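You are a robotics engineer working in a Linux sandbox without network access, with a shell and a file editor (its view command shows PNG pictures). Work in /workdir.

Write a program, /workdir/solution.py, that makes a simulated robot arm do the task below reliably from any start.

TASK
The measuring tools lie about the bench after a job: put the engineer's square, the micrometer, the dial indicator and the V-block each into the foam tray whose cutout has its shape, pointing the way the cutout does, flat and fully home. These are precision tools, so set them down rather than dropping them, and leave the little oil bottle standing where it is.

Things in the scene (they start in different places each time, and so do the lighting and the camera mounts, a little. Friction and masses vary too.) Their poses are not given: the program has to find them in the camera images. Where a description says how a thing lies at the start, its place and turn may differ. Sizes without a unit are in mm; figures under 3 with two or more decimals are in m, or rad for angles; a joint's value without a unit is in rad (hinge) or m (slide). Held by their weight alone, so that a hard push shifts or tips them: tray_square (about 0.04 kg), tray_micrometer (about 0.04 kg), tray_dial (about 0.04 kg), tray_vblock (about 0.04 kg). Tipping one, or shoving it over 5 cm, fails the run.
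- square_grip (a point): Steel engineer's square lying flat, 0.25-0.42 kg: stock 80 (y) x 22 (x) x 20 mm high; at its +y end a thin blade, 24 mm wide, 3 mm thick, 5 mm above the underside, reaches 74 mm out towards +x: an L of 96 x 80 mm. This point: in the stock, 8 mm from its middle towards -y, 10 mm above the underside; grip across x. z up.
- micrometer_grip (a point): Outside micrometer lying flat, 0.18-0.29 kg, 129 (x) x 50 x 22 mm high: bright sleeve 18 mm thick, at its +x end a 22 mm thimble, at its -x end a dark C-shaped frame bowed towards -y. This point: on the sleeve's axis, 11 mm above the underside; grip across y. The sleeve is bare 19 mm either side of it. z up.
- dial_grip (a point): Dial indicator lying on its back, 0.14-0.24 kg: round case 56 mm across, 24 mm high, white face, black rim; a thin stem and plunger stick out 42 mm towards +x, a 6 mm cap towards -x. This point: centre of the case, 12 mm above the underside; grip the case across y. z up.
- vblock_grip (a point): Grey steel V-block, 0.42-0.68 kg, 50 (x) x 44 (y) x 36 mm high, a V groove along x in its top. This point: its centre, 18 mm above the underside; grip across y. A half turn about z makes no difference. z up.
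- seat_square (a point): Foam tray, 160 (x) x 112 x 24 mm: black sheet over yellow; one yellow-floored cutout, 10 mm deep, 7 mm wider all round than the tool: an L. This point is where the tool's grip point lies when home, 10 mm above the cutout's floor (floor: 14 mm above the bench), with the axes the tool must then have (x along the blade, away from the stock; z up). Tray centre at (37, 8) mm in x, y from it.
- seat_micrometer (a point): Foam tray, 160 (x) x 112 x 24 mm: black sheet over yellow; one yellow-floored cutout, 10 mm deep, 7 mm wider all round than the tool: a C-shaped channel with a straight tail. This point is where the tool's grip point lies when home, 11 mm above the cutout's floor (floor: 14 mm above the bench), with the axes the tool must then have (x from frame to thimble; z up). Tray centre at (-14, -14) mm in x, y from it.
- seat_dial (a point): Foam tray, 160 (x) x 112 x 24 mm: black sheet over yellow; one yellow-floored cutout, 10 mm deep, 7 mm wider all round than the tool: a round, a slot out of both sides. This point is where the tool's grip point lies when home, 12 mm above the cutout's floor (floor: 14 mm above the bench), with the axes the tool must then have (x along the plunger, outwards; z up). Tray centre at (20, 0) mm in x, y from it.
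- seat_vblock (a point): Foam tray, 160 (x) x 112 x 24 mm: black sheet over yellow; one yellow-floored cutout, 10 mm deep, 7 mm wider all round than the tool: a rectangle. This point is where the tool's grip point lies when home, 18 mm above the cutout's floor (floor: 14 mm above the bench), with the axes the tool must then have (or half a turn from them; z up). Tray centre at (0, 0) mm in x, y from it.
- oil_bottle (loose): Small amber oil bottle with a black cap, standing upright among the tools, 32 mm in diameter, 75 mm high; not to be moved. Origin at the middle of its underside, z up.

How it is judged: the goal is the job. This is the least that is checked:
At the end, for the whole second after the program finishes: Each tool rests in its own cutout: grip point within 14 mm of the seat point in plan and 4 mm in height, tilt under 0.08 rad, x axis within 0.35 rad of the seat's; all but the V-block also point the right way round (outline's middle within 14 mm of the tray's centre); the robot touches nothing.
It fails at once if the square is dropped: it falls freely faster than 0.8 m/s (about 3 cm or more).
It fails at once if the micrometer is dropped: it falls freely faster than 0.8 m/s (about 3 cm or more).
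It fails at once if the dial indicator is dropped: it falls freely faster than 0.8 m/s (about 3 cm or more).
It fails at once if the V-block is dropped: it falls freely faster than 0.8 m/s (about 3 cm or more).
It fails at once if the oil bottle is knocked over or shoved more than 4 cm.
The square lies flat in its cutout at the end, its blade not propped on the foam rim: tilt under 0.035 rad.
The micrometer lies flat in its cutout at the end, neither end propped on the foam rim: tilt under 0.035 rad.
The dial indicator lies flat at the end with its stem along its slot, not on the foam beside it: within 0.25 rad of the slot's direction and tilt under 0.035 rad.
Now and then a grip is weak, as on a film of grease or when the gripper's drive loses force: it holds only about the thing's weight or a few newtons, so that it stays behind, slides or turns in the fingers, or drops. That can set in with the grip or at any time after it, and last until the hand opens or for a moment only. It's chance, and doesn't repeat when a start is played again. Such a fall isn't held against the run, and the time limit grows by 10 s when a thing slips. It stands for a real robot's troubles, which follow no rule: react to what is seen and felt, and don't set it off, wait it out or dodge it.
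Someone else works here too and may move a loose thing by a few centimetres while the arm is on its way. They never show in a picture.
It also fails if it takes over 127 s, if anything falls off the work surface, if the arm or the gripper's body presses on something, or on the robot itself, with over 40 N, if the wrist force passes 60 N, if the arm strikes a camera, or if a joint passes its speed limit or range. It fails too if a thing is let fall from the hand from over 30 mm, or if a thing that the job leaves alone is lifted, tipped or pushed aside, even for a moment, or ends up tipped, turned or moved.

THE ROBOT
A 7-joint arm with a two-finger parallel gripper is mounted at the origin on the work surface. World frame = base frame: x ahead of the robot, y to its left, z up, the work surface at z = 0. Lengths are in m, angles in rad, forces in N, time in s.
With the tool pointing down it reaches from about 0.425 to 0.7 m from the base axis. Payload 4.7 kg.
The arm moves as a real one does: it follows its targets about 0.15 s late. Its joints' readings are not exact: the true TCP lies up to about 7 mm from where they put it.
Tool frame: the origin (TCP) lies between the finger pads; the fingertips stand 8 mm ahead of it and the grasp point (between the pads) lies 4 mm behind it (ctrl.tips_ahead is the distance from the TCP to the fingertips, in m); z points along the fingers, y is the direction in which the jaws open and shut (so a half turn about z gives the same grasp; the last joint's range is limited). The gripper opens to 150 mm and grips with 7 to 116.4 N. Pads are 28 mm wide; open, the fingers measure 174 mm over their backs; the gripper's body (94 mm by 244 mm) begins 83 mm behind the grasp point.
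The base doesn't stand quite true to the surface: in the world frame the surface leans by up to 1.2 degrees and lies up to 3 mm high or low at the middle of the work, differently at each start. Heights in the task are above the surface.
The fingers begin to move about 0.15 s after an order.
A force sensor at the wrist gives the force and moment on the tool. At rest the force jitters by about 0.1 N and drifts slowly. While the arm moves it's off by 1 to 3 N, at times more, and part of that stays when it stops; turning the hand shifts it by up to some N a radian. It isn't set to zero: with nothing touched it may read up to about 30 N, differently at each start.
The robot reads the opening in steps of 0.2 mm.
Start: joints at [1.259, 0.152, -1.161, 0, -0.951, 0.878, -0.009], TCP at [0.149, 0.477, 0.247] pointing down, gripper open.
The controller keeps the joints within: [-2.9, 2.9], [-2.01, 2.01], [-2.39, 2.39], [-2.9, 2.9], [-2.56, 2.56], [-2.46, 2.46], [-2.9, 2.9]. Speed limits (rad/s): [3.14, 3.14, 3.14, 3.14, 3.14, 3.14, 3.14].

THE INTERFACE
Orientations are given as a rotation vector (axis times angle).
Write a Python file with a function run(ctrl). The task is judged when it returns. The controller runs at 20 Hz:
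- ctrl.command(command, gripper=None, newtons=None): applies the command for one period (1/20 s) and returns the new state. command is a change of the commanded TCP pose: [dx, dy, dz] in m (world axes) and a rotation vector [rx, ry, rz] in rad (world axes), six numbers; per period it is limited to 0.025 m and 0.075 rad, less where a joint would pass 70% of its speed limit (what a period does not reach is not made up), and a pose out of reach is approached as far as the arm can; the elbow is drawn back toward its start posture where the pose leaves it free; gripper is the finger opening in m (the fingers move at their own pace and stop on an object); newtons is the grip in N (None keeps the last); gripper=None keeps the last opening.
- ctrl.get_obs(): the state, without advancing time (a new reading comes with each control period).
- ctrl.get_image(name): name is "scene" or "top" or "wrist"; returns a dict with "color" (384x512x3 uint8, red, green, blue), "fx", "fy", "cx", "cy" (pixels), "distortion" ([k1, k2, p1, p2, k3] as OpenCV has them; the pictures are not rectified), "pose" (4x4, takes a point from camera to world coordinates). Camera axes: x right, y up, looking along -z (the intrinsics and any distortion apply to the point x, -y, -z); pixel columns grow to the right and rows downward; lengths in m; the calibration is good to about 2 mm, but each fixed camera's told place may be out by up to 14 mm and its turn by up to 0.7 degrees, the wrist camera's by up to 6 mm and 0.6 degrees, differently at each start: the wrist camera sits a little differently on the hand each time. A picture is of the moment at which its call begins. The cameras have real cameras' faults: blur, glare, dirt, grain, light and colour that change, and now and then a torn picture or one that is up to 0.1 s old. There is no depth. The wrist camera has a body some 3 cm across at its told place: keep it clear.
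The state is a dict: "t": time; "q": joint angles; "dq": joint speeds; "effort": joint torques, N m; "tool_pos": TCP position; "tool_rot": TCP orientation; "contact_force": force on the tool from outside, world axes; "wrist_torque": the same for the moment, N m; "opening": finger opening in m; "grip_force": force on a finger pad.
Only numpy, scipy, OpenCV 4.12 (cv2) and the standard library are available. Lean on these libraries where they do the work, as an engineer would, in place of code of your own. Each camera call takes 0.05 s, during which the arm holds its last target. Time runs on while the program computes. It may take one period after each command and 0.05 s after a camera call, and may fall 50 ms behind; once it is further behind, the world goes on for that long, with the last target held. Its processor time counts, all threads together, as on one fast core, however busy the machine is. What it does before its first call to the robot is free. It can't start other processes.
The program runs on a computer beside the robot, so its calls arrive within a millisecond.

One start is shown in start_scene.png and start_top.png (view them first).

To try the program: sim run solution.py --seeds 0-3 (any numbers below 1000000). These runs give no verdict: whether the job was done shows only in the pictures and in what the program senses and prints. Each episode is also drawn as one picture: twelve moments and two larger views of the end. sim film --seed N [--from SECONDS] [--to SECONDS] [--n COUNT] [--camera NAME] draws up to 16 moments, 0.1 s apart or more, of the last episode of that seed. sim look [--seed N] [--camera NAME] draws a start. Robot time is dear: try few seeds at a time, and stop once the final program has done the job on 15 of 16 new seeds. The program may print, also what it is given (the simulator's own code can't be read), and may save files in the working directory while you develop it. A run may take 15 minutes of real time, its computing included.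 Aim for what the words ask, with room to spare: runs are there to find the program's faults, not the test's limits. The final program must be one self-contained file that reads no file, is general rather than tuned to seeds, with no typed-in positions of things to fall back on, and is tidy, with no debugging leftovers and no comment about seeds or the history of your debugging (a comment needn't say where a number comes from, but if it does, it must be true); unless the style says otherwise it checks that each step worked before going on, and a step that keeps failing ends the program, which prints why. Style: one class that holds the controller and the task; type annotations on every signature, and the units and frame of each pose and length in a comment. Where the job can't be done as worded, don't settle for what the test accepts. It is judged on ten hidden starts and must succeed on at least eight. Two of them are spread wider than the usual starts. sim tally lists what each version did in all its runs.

View /workdir/start_scene.png

View /workdir/start_top.png

```bash
cd /workdir; ls -la; sim --help; nproc; python3 -c "import cv2,scipy,numpy;print(cv2.__version__,scipy.__version__,numpy.__version__)"; python3 --version
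```

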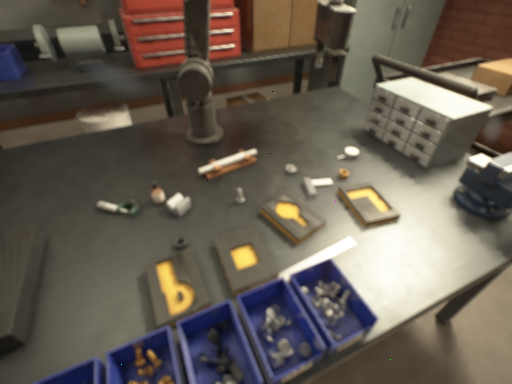

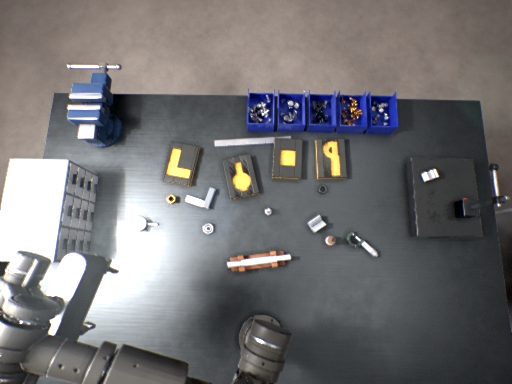

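```text
total 468
drwxr-xr-x  3 agent agent   4096 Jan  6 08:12 .
drwxr-xr-x 23 root  root    4096 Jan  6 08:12 ..
drwxr-xr-x  2 agent agent   4096 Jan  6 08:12 pics
-rw-r--r--  1 agent agent 210631 Jan  1  1970 start_scene.png
-rw-r--r--  1 agent agent 253374 Jan  1  1970 start_top.png
usage: sim [-h] {run,look,film,tally} ...

positional arguments:
  {run,look,film,tally}

options:
  -h, --help            show this help message and exit
4
4.12.0 1.16.1 2.3.5
Python 3.13.15
```

```bash
cd /workdir; sim run --help; sim look --help; sim film --help; sim tally --help; ls pics; for s in 1 2 3 4 5 6; do sim look --seed $s --camera top; done; ls pics
```

```text
usage: sim run [-h] [--seeds SEEDS] [--film] program

positional arguments:
  program

options:
  -h, --help     show this help message and exit
  --seeds SEEDS
  --film
usage: sim look [-h] [--seed SEED] [--camera CAMERA]

options:
  -h, --help       show this help message and exit
  --seed SEED
  --camera CAMERA
usage: sim film [-h] [--seed SEED] [--from START] [--to STOP] [--n N]
                [--camera CAMERA]

options:
  -h, --help       show this help message and exit
  --seed SEED
  --from START
  --to STOP
  --n N
  --camera CAMERA
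usage: sim tally [-h] [program]

positional arguments:
  program

options:
  -h, --help  show this help message and exit
picture: /workdir/pics/look_1.png
picture: /workdir/pics/look_2.png
picture: /workdir/pics/look_3.png
picture: /workdir/pics/look_4.png
picture: /workdir/pics/look_5.png
picture: /workdir/pics/look_6.png
look_1.png
look_2.png
look_3.png
look_4.png
look_5.png
look_6.png
```

```bash
cd /workdir; python3 -c "
import cv2,numpy as np
I=[cv2.imread(f'pics/look_{s}.png') for s in range(1,7)]
print(I[0].shape)
cv2.imwrite('m.png',np.vstack([np.hstack(I[:3]),np.hstack(I[3:])]))"
```

View /workdir/m.png

```text
(384, 512, 3)
```

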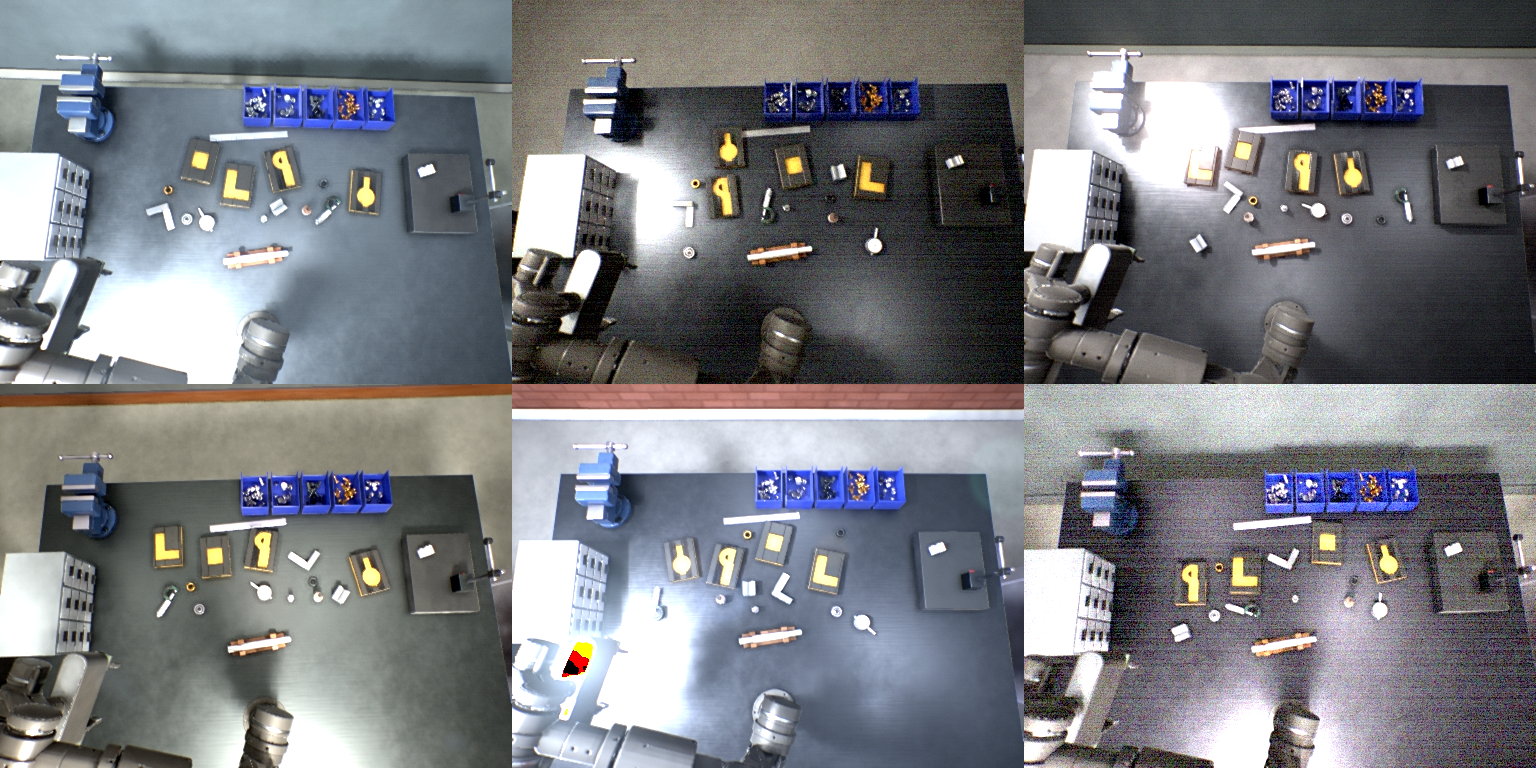

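```bash
cd /workdir; mkdir -p data; cat > probe.py <<'E'
import numpy as np, cv2, pickle, time
from scipy.spatial.transform import Rotation as R
np.set_printoptions(precision=4,suppress=True,linewidth=150)
def run(ctrl):
    o=ctrl.get_obs(); print(o, ctrl.tips_ahead, [a for a in dir(ctrl) if a[0]!='_'])
    for n in ['scene','top','wrist']:
        im=ctrl.get_image(n); print(n,{k:v for k,v in im.items() if k!='color'})
        cv2.imwrite(f'data/p_{n}.png',im['color'][...,::-1])
    T=np.eye(4);T[:3,:3]=R.from_rotvec(o['tool_rot']).as_matrix();T[:3,3]=o['tool_pos']
    print(T);print(np.linalg.inv(T)@im['pose'])
E
sim run probe.py --seeds 1; python3 -c "
import cv2,numpy as np
cv2.imwrite('m.png',np.hstack([cv2.imread(f'data/p_{s}.png') for s in ['scene','top','wrist']]))"; ls pics
```

View /workdir/m.png

```text
seed 1: ran (1.45 s)
  peaks (forces smoothed over 0.04 s; joint_speed as a share of its limit): {'wrist_N': 4.35, 'joint_speed': 0.01}
  printed:
    {'t': 0.0, 'q': array([ 1.2642,  0.159 , -1.1717,  0.0044, -0.9564,  0.8746, -0.0105]), 'dq': array([-0.0037, -0.0167,  0.0207,  0.0023,  0.002 ,  0.0132,  0.0006]), 'effort': array([ -0.505 , -28.2033,  22.9247,  -0.9649,   2.8871,   0.0988,   0.0038]), 'tool_pos': array([0.1433, 0.4741, 0.2374]), 'tool_rot': array([ 1.8596, -2.5087,  0.013 ]), 'contact_force': array([  1.5132, -10.0151,  -4.4952]), 'wrist_torque': array([ 0.0161, -0.0548,  0.1156]), 'grip_force': 0.0, 'opening': 0.14996800000000002} 0.008 ['MotionError', 'command', 'get_image', 'get_obs', 'tips_ahead']
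    scene {'fx': 265.7422222222222, 'fy': 265.7422222222222, 'cx': 255.5, 'cy': 191.5, 'distortion': array([ 0.001 , -0.0002,  0.    ,  0.    ,  0.    ]), 'pose': array([[ 0.4202, -0.5811,  0.697 ,  1.0541],
           [ 0.9072,  0.2852, -0.3092, -0.2395],
           [-0.0191,  0.7622,  0.647 ,  0.5493],
           [ 0.    ,  0.    ,  0.    ,  1.    ]])}
    top {'fx': 313.704, 'fy': 313.30400000000003, 'cx': 260.084, 'cy': 197.78, 'distortion': array([-0.0497,  0.0605,  0.0004,  0.0007, -0.0203]), 'pose': array([[ 0.0148,  0.9844, -0.1755,  0.2742],
           [-0.9996,  0.0186,  0.0198,  0.04  ],
           [ 0.0227,  0.1751,  0.9843,  1.169 ],
           [ 0.    ,  0.    ,  0.    ,  1.    ]])}
    wrist {'fx': 369.136, 'fy': 369.12, 'cx': 256.492, 'cy': 195.996, 'distortion': array([ 0.0055, -0.0467, -0.0002, -0.0003,  0.0321]), 'pose': array([[ 0.9574,  0.2765,  0.0838,  0.158 ],
           [-0.2889,  0.9209,  0.2617,  0.5605],
           [-0.0048, -0.2747,  0.9615,  0.4309],
           [ 0.    ,  0.    ,  0.    ,  1.    ]])}
    [[-0.2907 -0.9568 -0.0101  0.1433]
     [-0.9566  0.2908 -0.0179  0.4741]
     [ 0.0201  0.0045 -0.9998  0.2374]
     [ 0.      0.      0.      1.    ]]
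    [[-0.002  -0.9668 -0.2554 -0.0831]
     [-1.      0.0021  0.0002  0.0119]
     [ 0.0003  0.2554 -0.9668 -0.1951]
     [ 0.      0.      0.      1.    ]]
1 run
look_1.png
look_2.png
look_3.png
look_4.png
look_5.png
look_6.png
```

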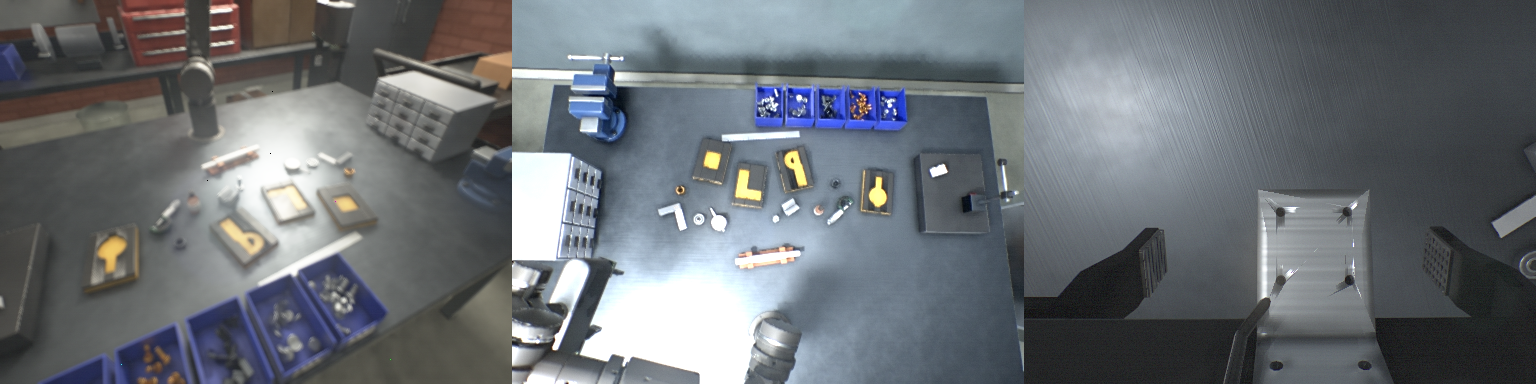

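```bash
cd /workdir; cat > probe.py <<'E'
import numpy as np, cv2, pickle, time, os
from scipy.spatial.transform import Rotation as R
np.set_printoptions(precision=4,suppress=True,linewidth=150)
def down(yaw): return R.from_euler('z',yaw)*R.from_euler('x',np.pi)
def run(ctrl):
    o=ctrl.get_obs(); 
    S={'p':o['tool_pos'].copy(),'r':R.from_rotvec(o['tool_rot'])}
    log=[];ims=[]
    def move(p,r,v=0.3,w=1.2,g=None):
        p=np.array(p);p0=S['p'].copy();r0=S['r'];dr=(r*r0.inv()).as_rotvec()
        T=max(1.6*np.linalg.norm(p-p0)/v,1.6*np.linalg.norm(dr)/w,0.3);n=int(T*20)+1
        for i in range(1,n+9):
            s=min(i/n,1);s=0.5-0.5*np.cos(np.pi*s)
            pn=p0+s*(p-p0);rn=R.from_rotvec(dr*s)*r0
            o=ctrl.command(np.r_[pn-S['p'],(rn*S['r'].inv()).as_rotvec()],g)
            S['p'],S['r']=pn,rn;log.append((o,pn,rn.as_rotvec()))
        print(round(o['t'],2),o['tool_pos']-p,(R.from_rotvec(o['tool_rot'])*r.inv()).as_rotvec(),o['q'],o['contact_force'])
    def snap(n):
        im=ctrl.get_image(n);im['obs']=ctrl.get_obs();im['name']=n;ims.append(im)
    snap('top');snap('top');snap('top');snap('scene');snap('wrist')
    for a,z in [(0.75,.25),(0.4,.25),(0.05,.25),(-0.3,.25),(-0.65,.25)]:
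        move([.5*np.cos(a),.5*np.sin(a),z],down(a+np.pi));snap('wrist')
    for a,z in [(-0.5,.12),(-0.2,.12),(0.1,.12)]:
        move([.5*np.cos(a),.5*np.sin(a),z],down(a+np.pi));snap('wrist')
    move([.5,0,.2],down(np.pi),g=0.05);snap('wrist');snap('top');snap('scene')
    move([.5,0,.2],down(np.pi/2),g=0.02);snap('wrist')
    move([.5,0,.2],down(np.pi*1.5-0.01));snap('wrist')
    k=len(os.listdir('data'))
    pickle.dump((ims,log),open(f'data/probe.pkl','wb'))
E
sim run probe.py --seeds 1; python3 -c "
import cv2,numpy as np,pickle
ims,log=pickle.load(open('data/probe.pkl','rb'))
I=[i['color'][...,::-1] for i in ims[5:17]]
cv2.imwrite('m.png',np.vstack([np.hstack(I[k:k+3]) for k in range(0,12,3)]))"; ls pics
```

View /workdir/m.png

```text
seed 1: ran (21.1 s)
  peaks (forces smoothed over 0.04 s; joint_speed as a share of its limit): {'wrist_N': 7.64, 'joint_speed': 0.38}
  printed:
    2.05 [0.0022 0.0056 0.0089] [ 0.0093 -0.0156 -0.0002] [ 0.7494  0.1506 -1.135  -0.0039 -0.9479  0.8902 -0.0015] [-0.8454 -9.9119 -1.4081]
    3.45 [0.0053 0.0042 0.0091] [ 0.0043 -0.0204 -0.0058] [ 0.3981  0.1513 -1.1339 -0.0042 -0.9475  0.8885  0.0027] [-2.6191 -9.77   -1.4211]
    4.85 [0.0057 0.0022 0.0091] [-0.0021 -0.0202 -0.0116] [ 0.0475  0.1496 -1.1356 -0.0033 -0.9481  0.8881  0.0081] [-3.5353 -9.0939 -1.5983]
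    6.25 [0.006  0.0041 0.0091] [-0.0089 -0.0183 -0.0068] [-0.295   0.1461 -1.1393 -0.0034 -0.9495  0.8866  0.0109] [-4.9392 -8.1222 -1.5167]
    7.65 [0.0054 0.0029 0.0091] [-0.0153 -0.0136 -0.0094] [-0.6444  0.1408 -1.1447 -0.0043 -0.9516  0.8844  0.0138] [-5.5647 -7.2772 -1.6589]
    8.95 [0.0056 0.0015 0.01  ] [-0.0135 -0.0172 -0.0094] [-0.4979  0.1547 -1.4293 -0.0037 -0.884   0.6521  0.0116] [-4.1553 -4.8679 -1.912 ]
    10.2 [0.0057 0.0054 0.0083] [-0.0073 -0.0183 -0.0033] [-0.1931  0.1582 -1.4296 -0.0037 -0.8808  0.6537  0.0103] [-3.9    -8.5402 -1.2368]
    11.45 [0.0057 0.0028 0.0091] [-0.0029 -0.0205 -0.0068] [ 0.0997  0.1607 -1.4254 -0.005  -0.8786  0.6568  0.0066] [-3.3422 -9.791  -1.6772]
    12.45 [0.0058 0.0061 0.0082] [-0.0034 -0.0188 -0.0049] [ 0.0062  0.1427 -1.261  -0.0036 -0.9249  0.7942  0.0105] [-3.9293 -6.8799 -1.0314]
    15.1 [0.0059 0.0033 0.0095] [-0.0193  0.0034 -0.0088] [ 0.0144  0.1675 -1.2298 -0.0195 -0.9294  0.8186  1.5906] [-4.7034 -3.9941 -1.5209]
    19.75 [0.0056 0.003  0.009 ] [ 0.0196 -0.0042 -0.0062] [-0.0207  0.1583 -1.2406  0.02   -0.9301  0.8087 -1.5719] [ 2.0951 -8.878  -1.7202]
seed 1 drawn, picture: /workdir/pics/film_2_1.png
1 run
film_2_1.png
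look_1.png
look_2.png
look_3.png
look_4.png
look_5.png
look_6.png
```

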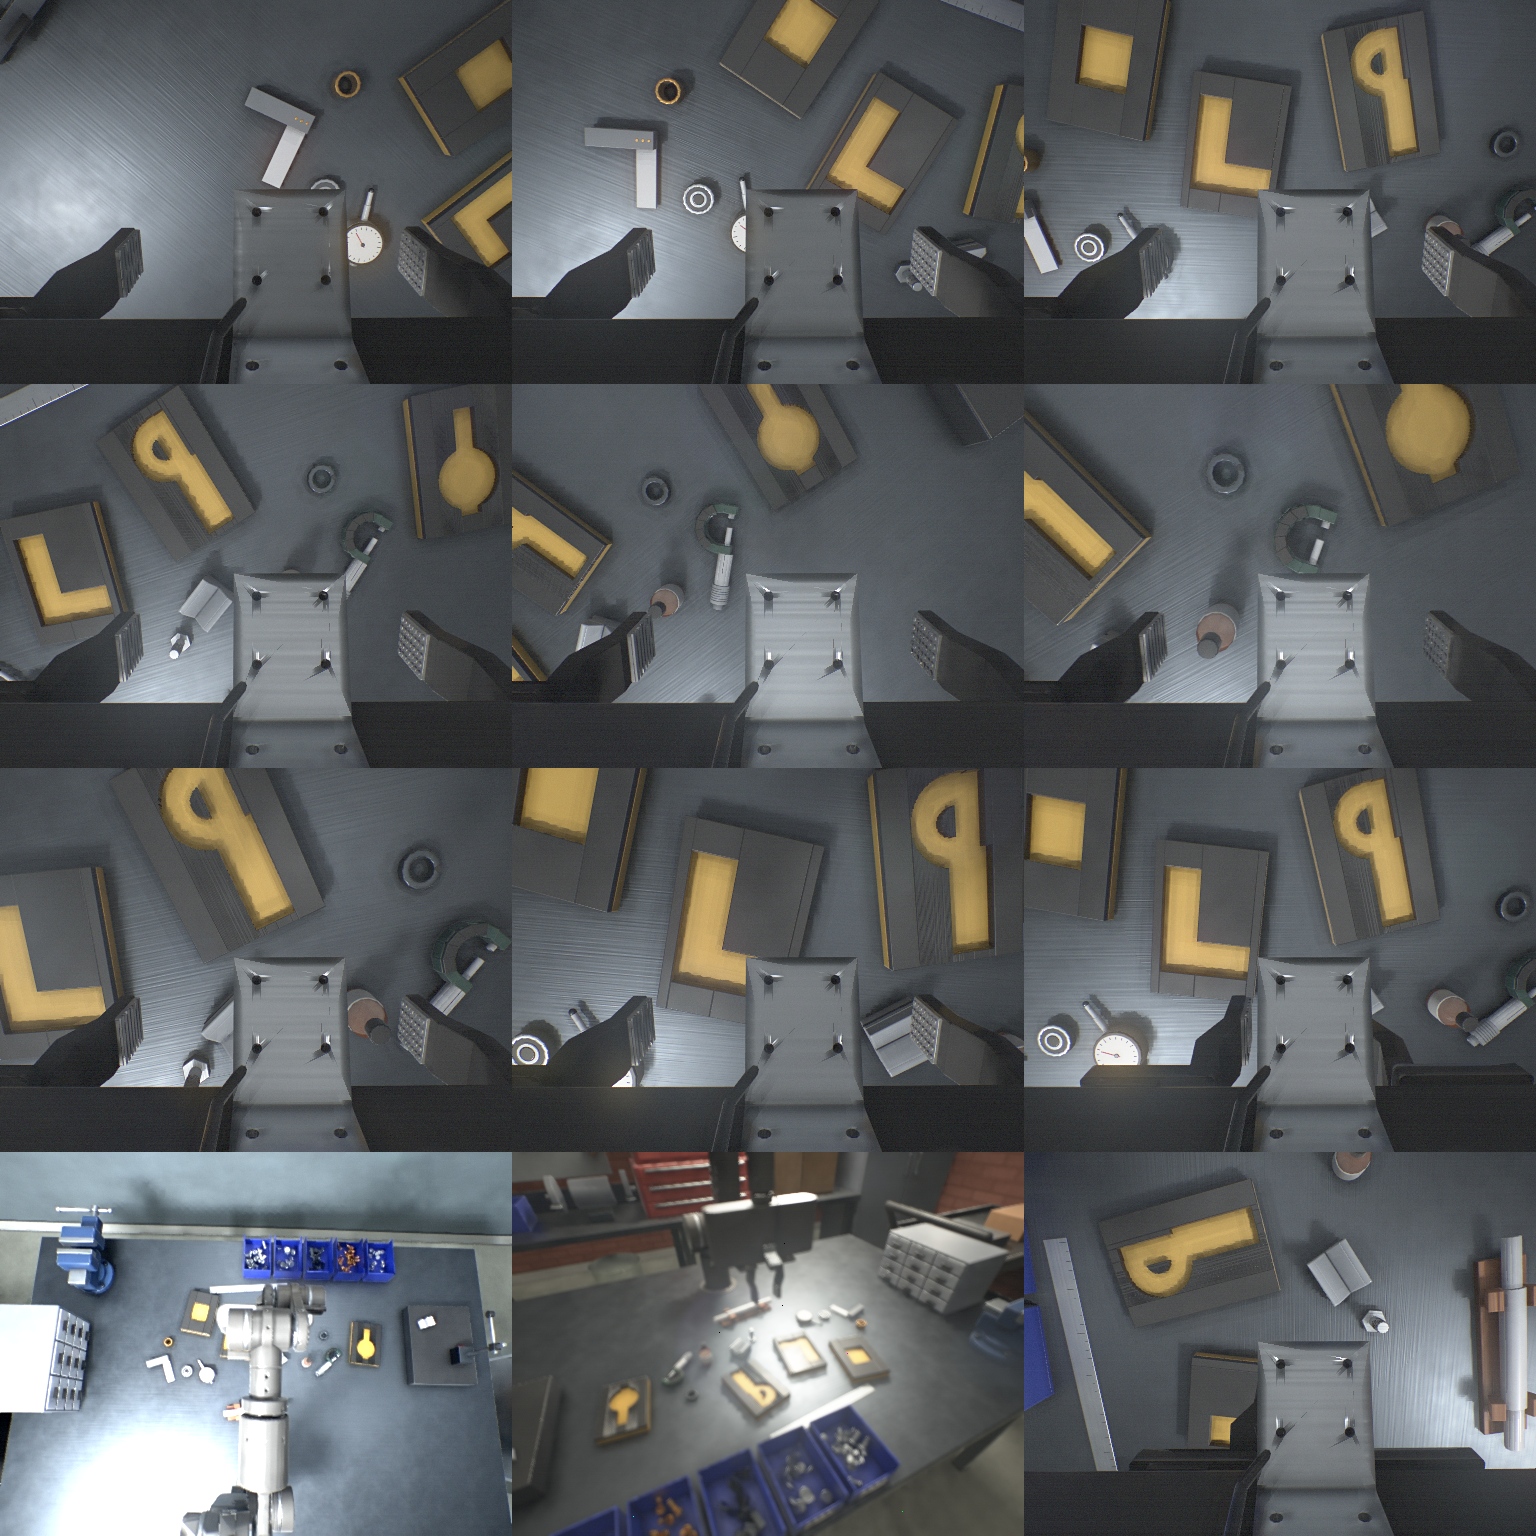

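View /workdir/pics/film_2_1.png

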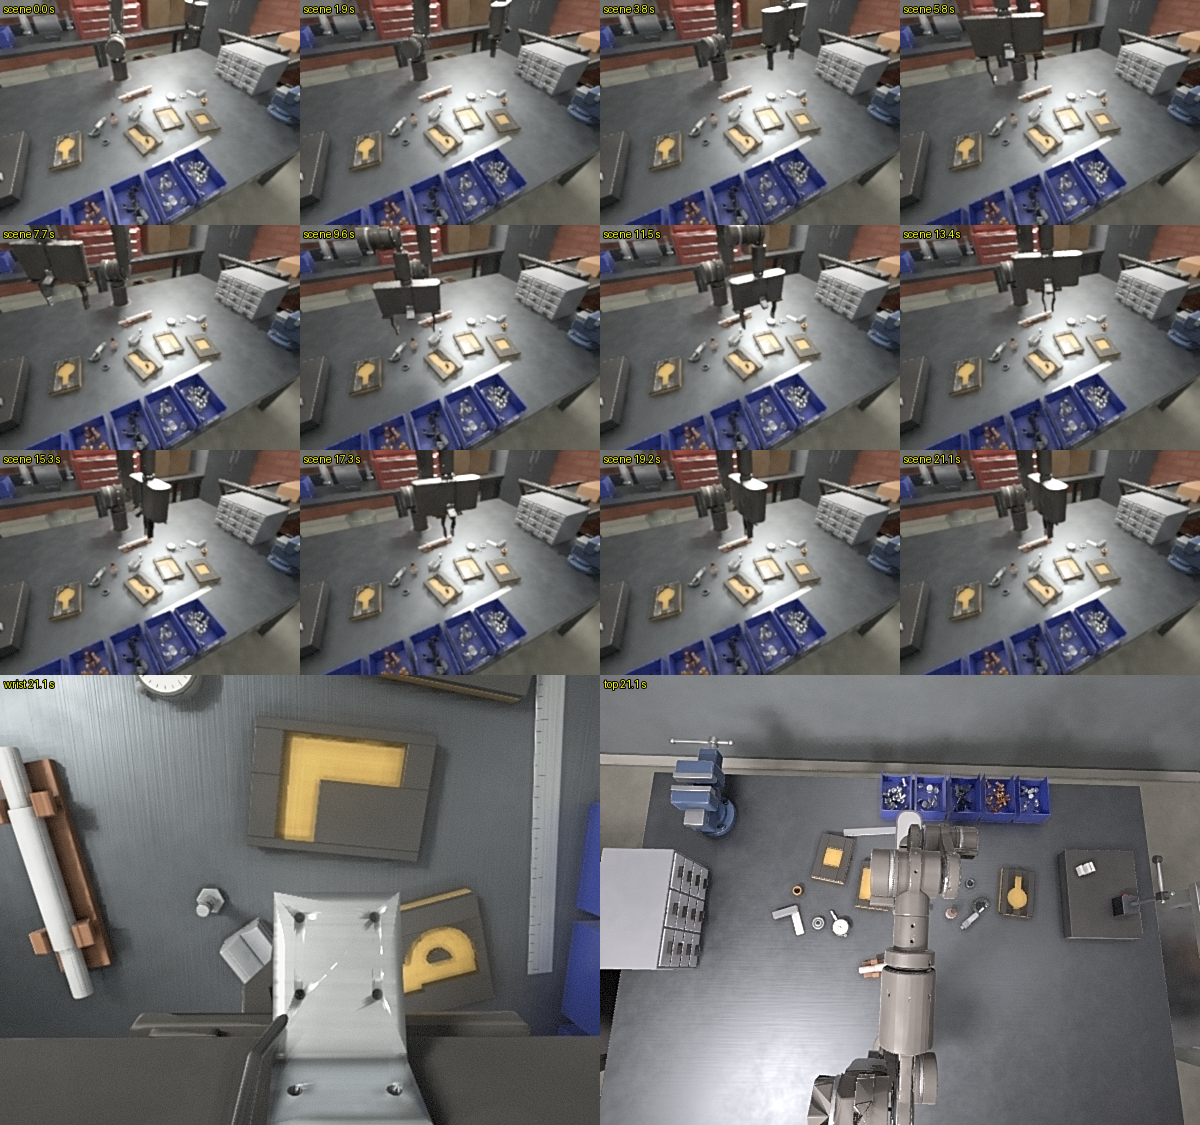

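```bash
cd /workdir; cat > probe.py <<'E'
import numpy as np, cv2, pickle, time, os
from scipy.spatial.transform import Rotation as R
np.set_printoptions(precision=4,suppress=True,linewidth=150)
def down(yaw): return R.from_euler('z',yaw)*R.from_euler('x',np.pi)
def run(ctrl):
    o=ctrl.get_obs(); 
    S={'p':np.array([0.149,0.477,0.247]),'r':down(np.arctan2(.477,.149)+np.pi)}
    log=[];ims=[]
    def move(p,r,v=0.48,w=1.4,g=None):
        p=np.array(p);p0=S['p'].copy();r0=S['r'];dr=(r*r0.inv()).as_rotvec()
        T=max(1.6*np.linalg.norm(p-p0)/v,1.6*np.linalg.norm(dr)/w,0.3);n=int(T*20)+1
        for i in range(1,n+8):
            s=min(i/n,1);s=0.5-0.5*np.cos(np.pi*s)
            pn=p0+s*(p-p0);rn=R.from_rotvec(dr*s)*r0
            o=ctrl.command(np.r_[pn-S['p'],(rn*S['r'].inv()).as_rotvec()],g)
            S['p'],S['r']=pn,rn;log.append((o,pn,rn.as_rotvec()))
    def snap(n):
        im=ctrl.get_image(n);im['obs']=ctrl.get_obs();im['name']=n;ims.append(im)
    snap('top');snap('scene');snap('wrist')
    for a in [0.7,0.35,0,-0.35,-0.7]:
        move([.55*np.cos(a),.55*np.sin(a),.30],down(a+np.pi),g=0.0);snap('wrist');snap('wrist')
    for a in [-0.8,-0.5,-0.2,0.1,0.4]:
        move([.53*np.cos(a),.53*np.sin(a),.22],down(a+np.pi*1.5));snap('wrist');snap('wrist')
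    key='%06d'%(abs(ims[0]['pose'][:3,3].sum())*1e9%1e6)
    print(key,log[-1][0]['tool_pos']-S['p'])
    pickle.dump((ims,log),open(f'data/s_{key}.pkl','wb'))
E
time sim run probe.py --seeds 1-8
```

```text
seed 1: ran (13.55 s, 0.05 s of it while the program computed)
  peaks (forces smoothed over 0.04 s; joint_speed as a share of its limit): {'wrist_N': 10.61, 'joint_speed': 0.46}
  printed:
    199524 [ 0.0002 -0.     -0.0004]
seed 2: ran (13.5 s)
  peaks (forces smoothed over 0.04 s; joint_speed as a share of its limit): {'wrist_N': 9.68, 'joint_speed': 0.46}
  printed:
    610138 [ 0.0002 -0.0001 -0.0004]
seed 3: ran (13.5 s)
  peaks (forces smoothed over 0.04 s; joint_speed as a share of its limit): {'wrist_N': 10.33, 'joint_speed': 0.46}; upsets: ['square was moved 25 mm at 2.1 s']
  printed:
    619379 [ 0.0001 -0.0001 -0.0004]
seed 4: ran (13.5 s)
  peaks (forces smoothed over 0.04 s; joint_speed as a share of its limit): {'wrist_N': 10.56, 'joint_speed': 0.46}
  printed:
    000478 [ 0.0001  0.     -0.0004]
seed 5: ran (13.5 s)
  peaks (forces smoothed over 0.04 s; joint_speed as a share of its limit): {'wrist_N': 9.03, 'joint_speed': 0.47}
  printed:
    804895 [ 0.0004 -0.     -0.0004]
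seed 6: ran (13.5 s)
  peaks (forces smoothed over 0.04 s; joint_speed as a share of its limit): {'wrist_N': 9.48, 'joint_speed': 0.46}
  printed:
    708915 [ 0.0005 -0.0007 -0.0004]
seed 7: ran (13.5 s)
  peaks (forces smoothed over 0.04 s; joint_speed as a share of its limit): {'wrist_N': 9.0, 'joint_speed': 0.47}
  printed:
    322179 [ 0.0002 -0.0001 -0.0004]
seed 8: ran (13.5 s)
  peaks (forces smoothed over 0.04 s; joint_speed as a share of its limit): {'wrist_N': 10.66, 'joint_speed': 0.46}
  printed:
    968585 [ 0.0005 -0.0006 -0.0004]
seed 1 drawn, picture: /workdir/pics/film_10_1.png
seed 2 drawn, picture: /workdir/pics/film_10_2.png
seed 3 drawn, picture: /workdir/pics/film_10_3.png
seed 4 drawn, picture: /workdir/pics/film_10_4.png
seed 5 drawn, picture: /workdir/pics/film_10_5.png
seed 6 drawn, picture: /workdir/pics/film_10_6.png
seed 7 drawn, picture: /workdir/pics/film_10_7.png
seed 8 drawn, picture: /workdir/pics/film_10_8.png
8 run

real	1m21.065s
user	0m0.072s
sys	0m0.031s
```

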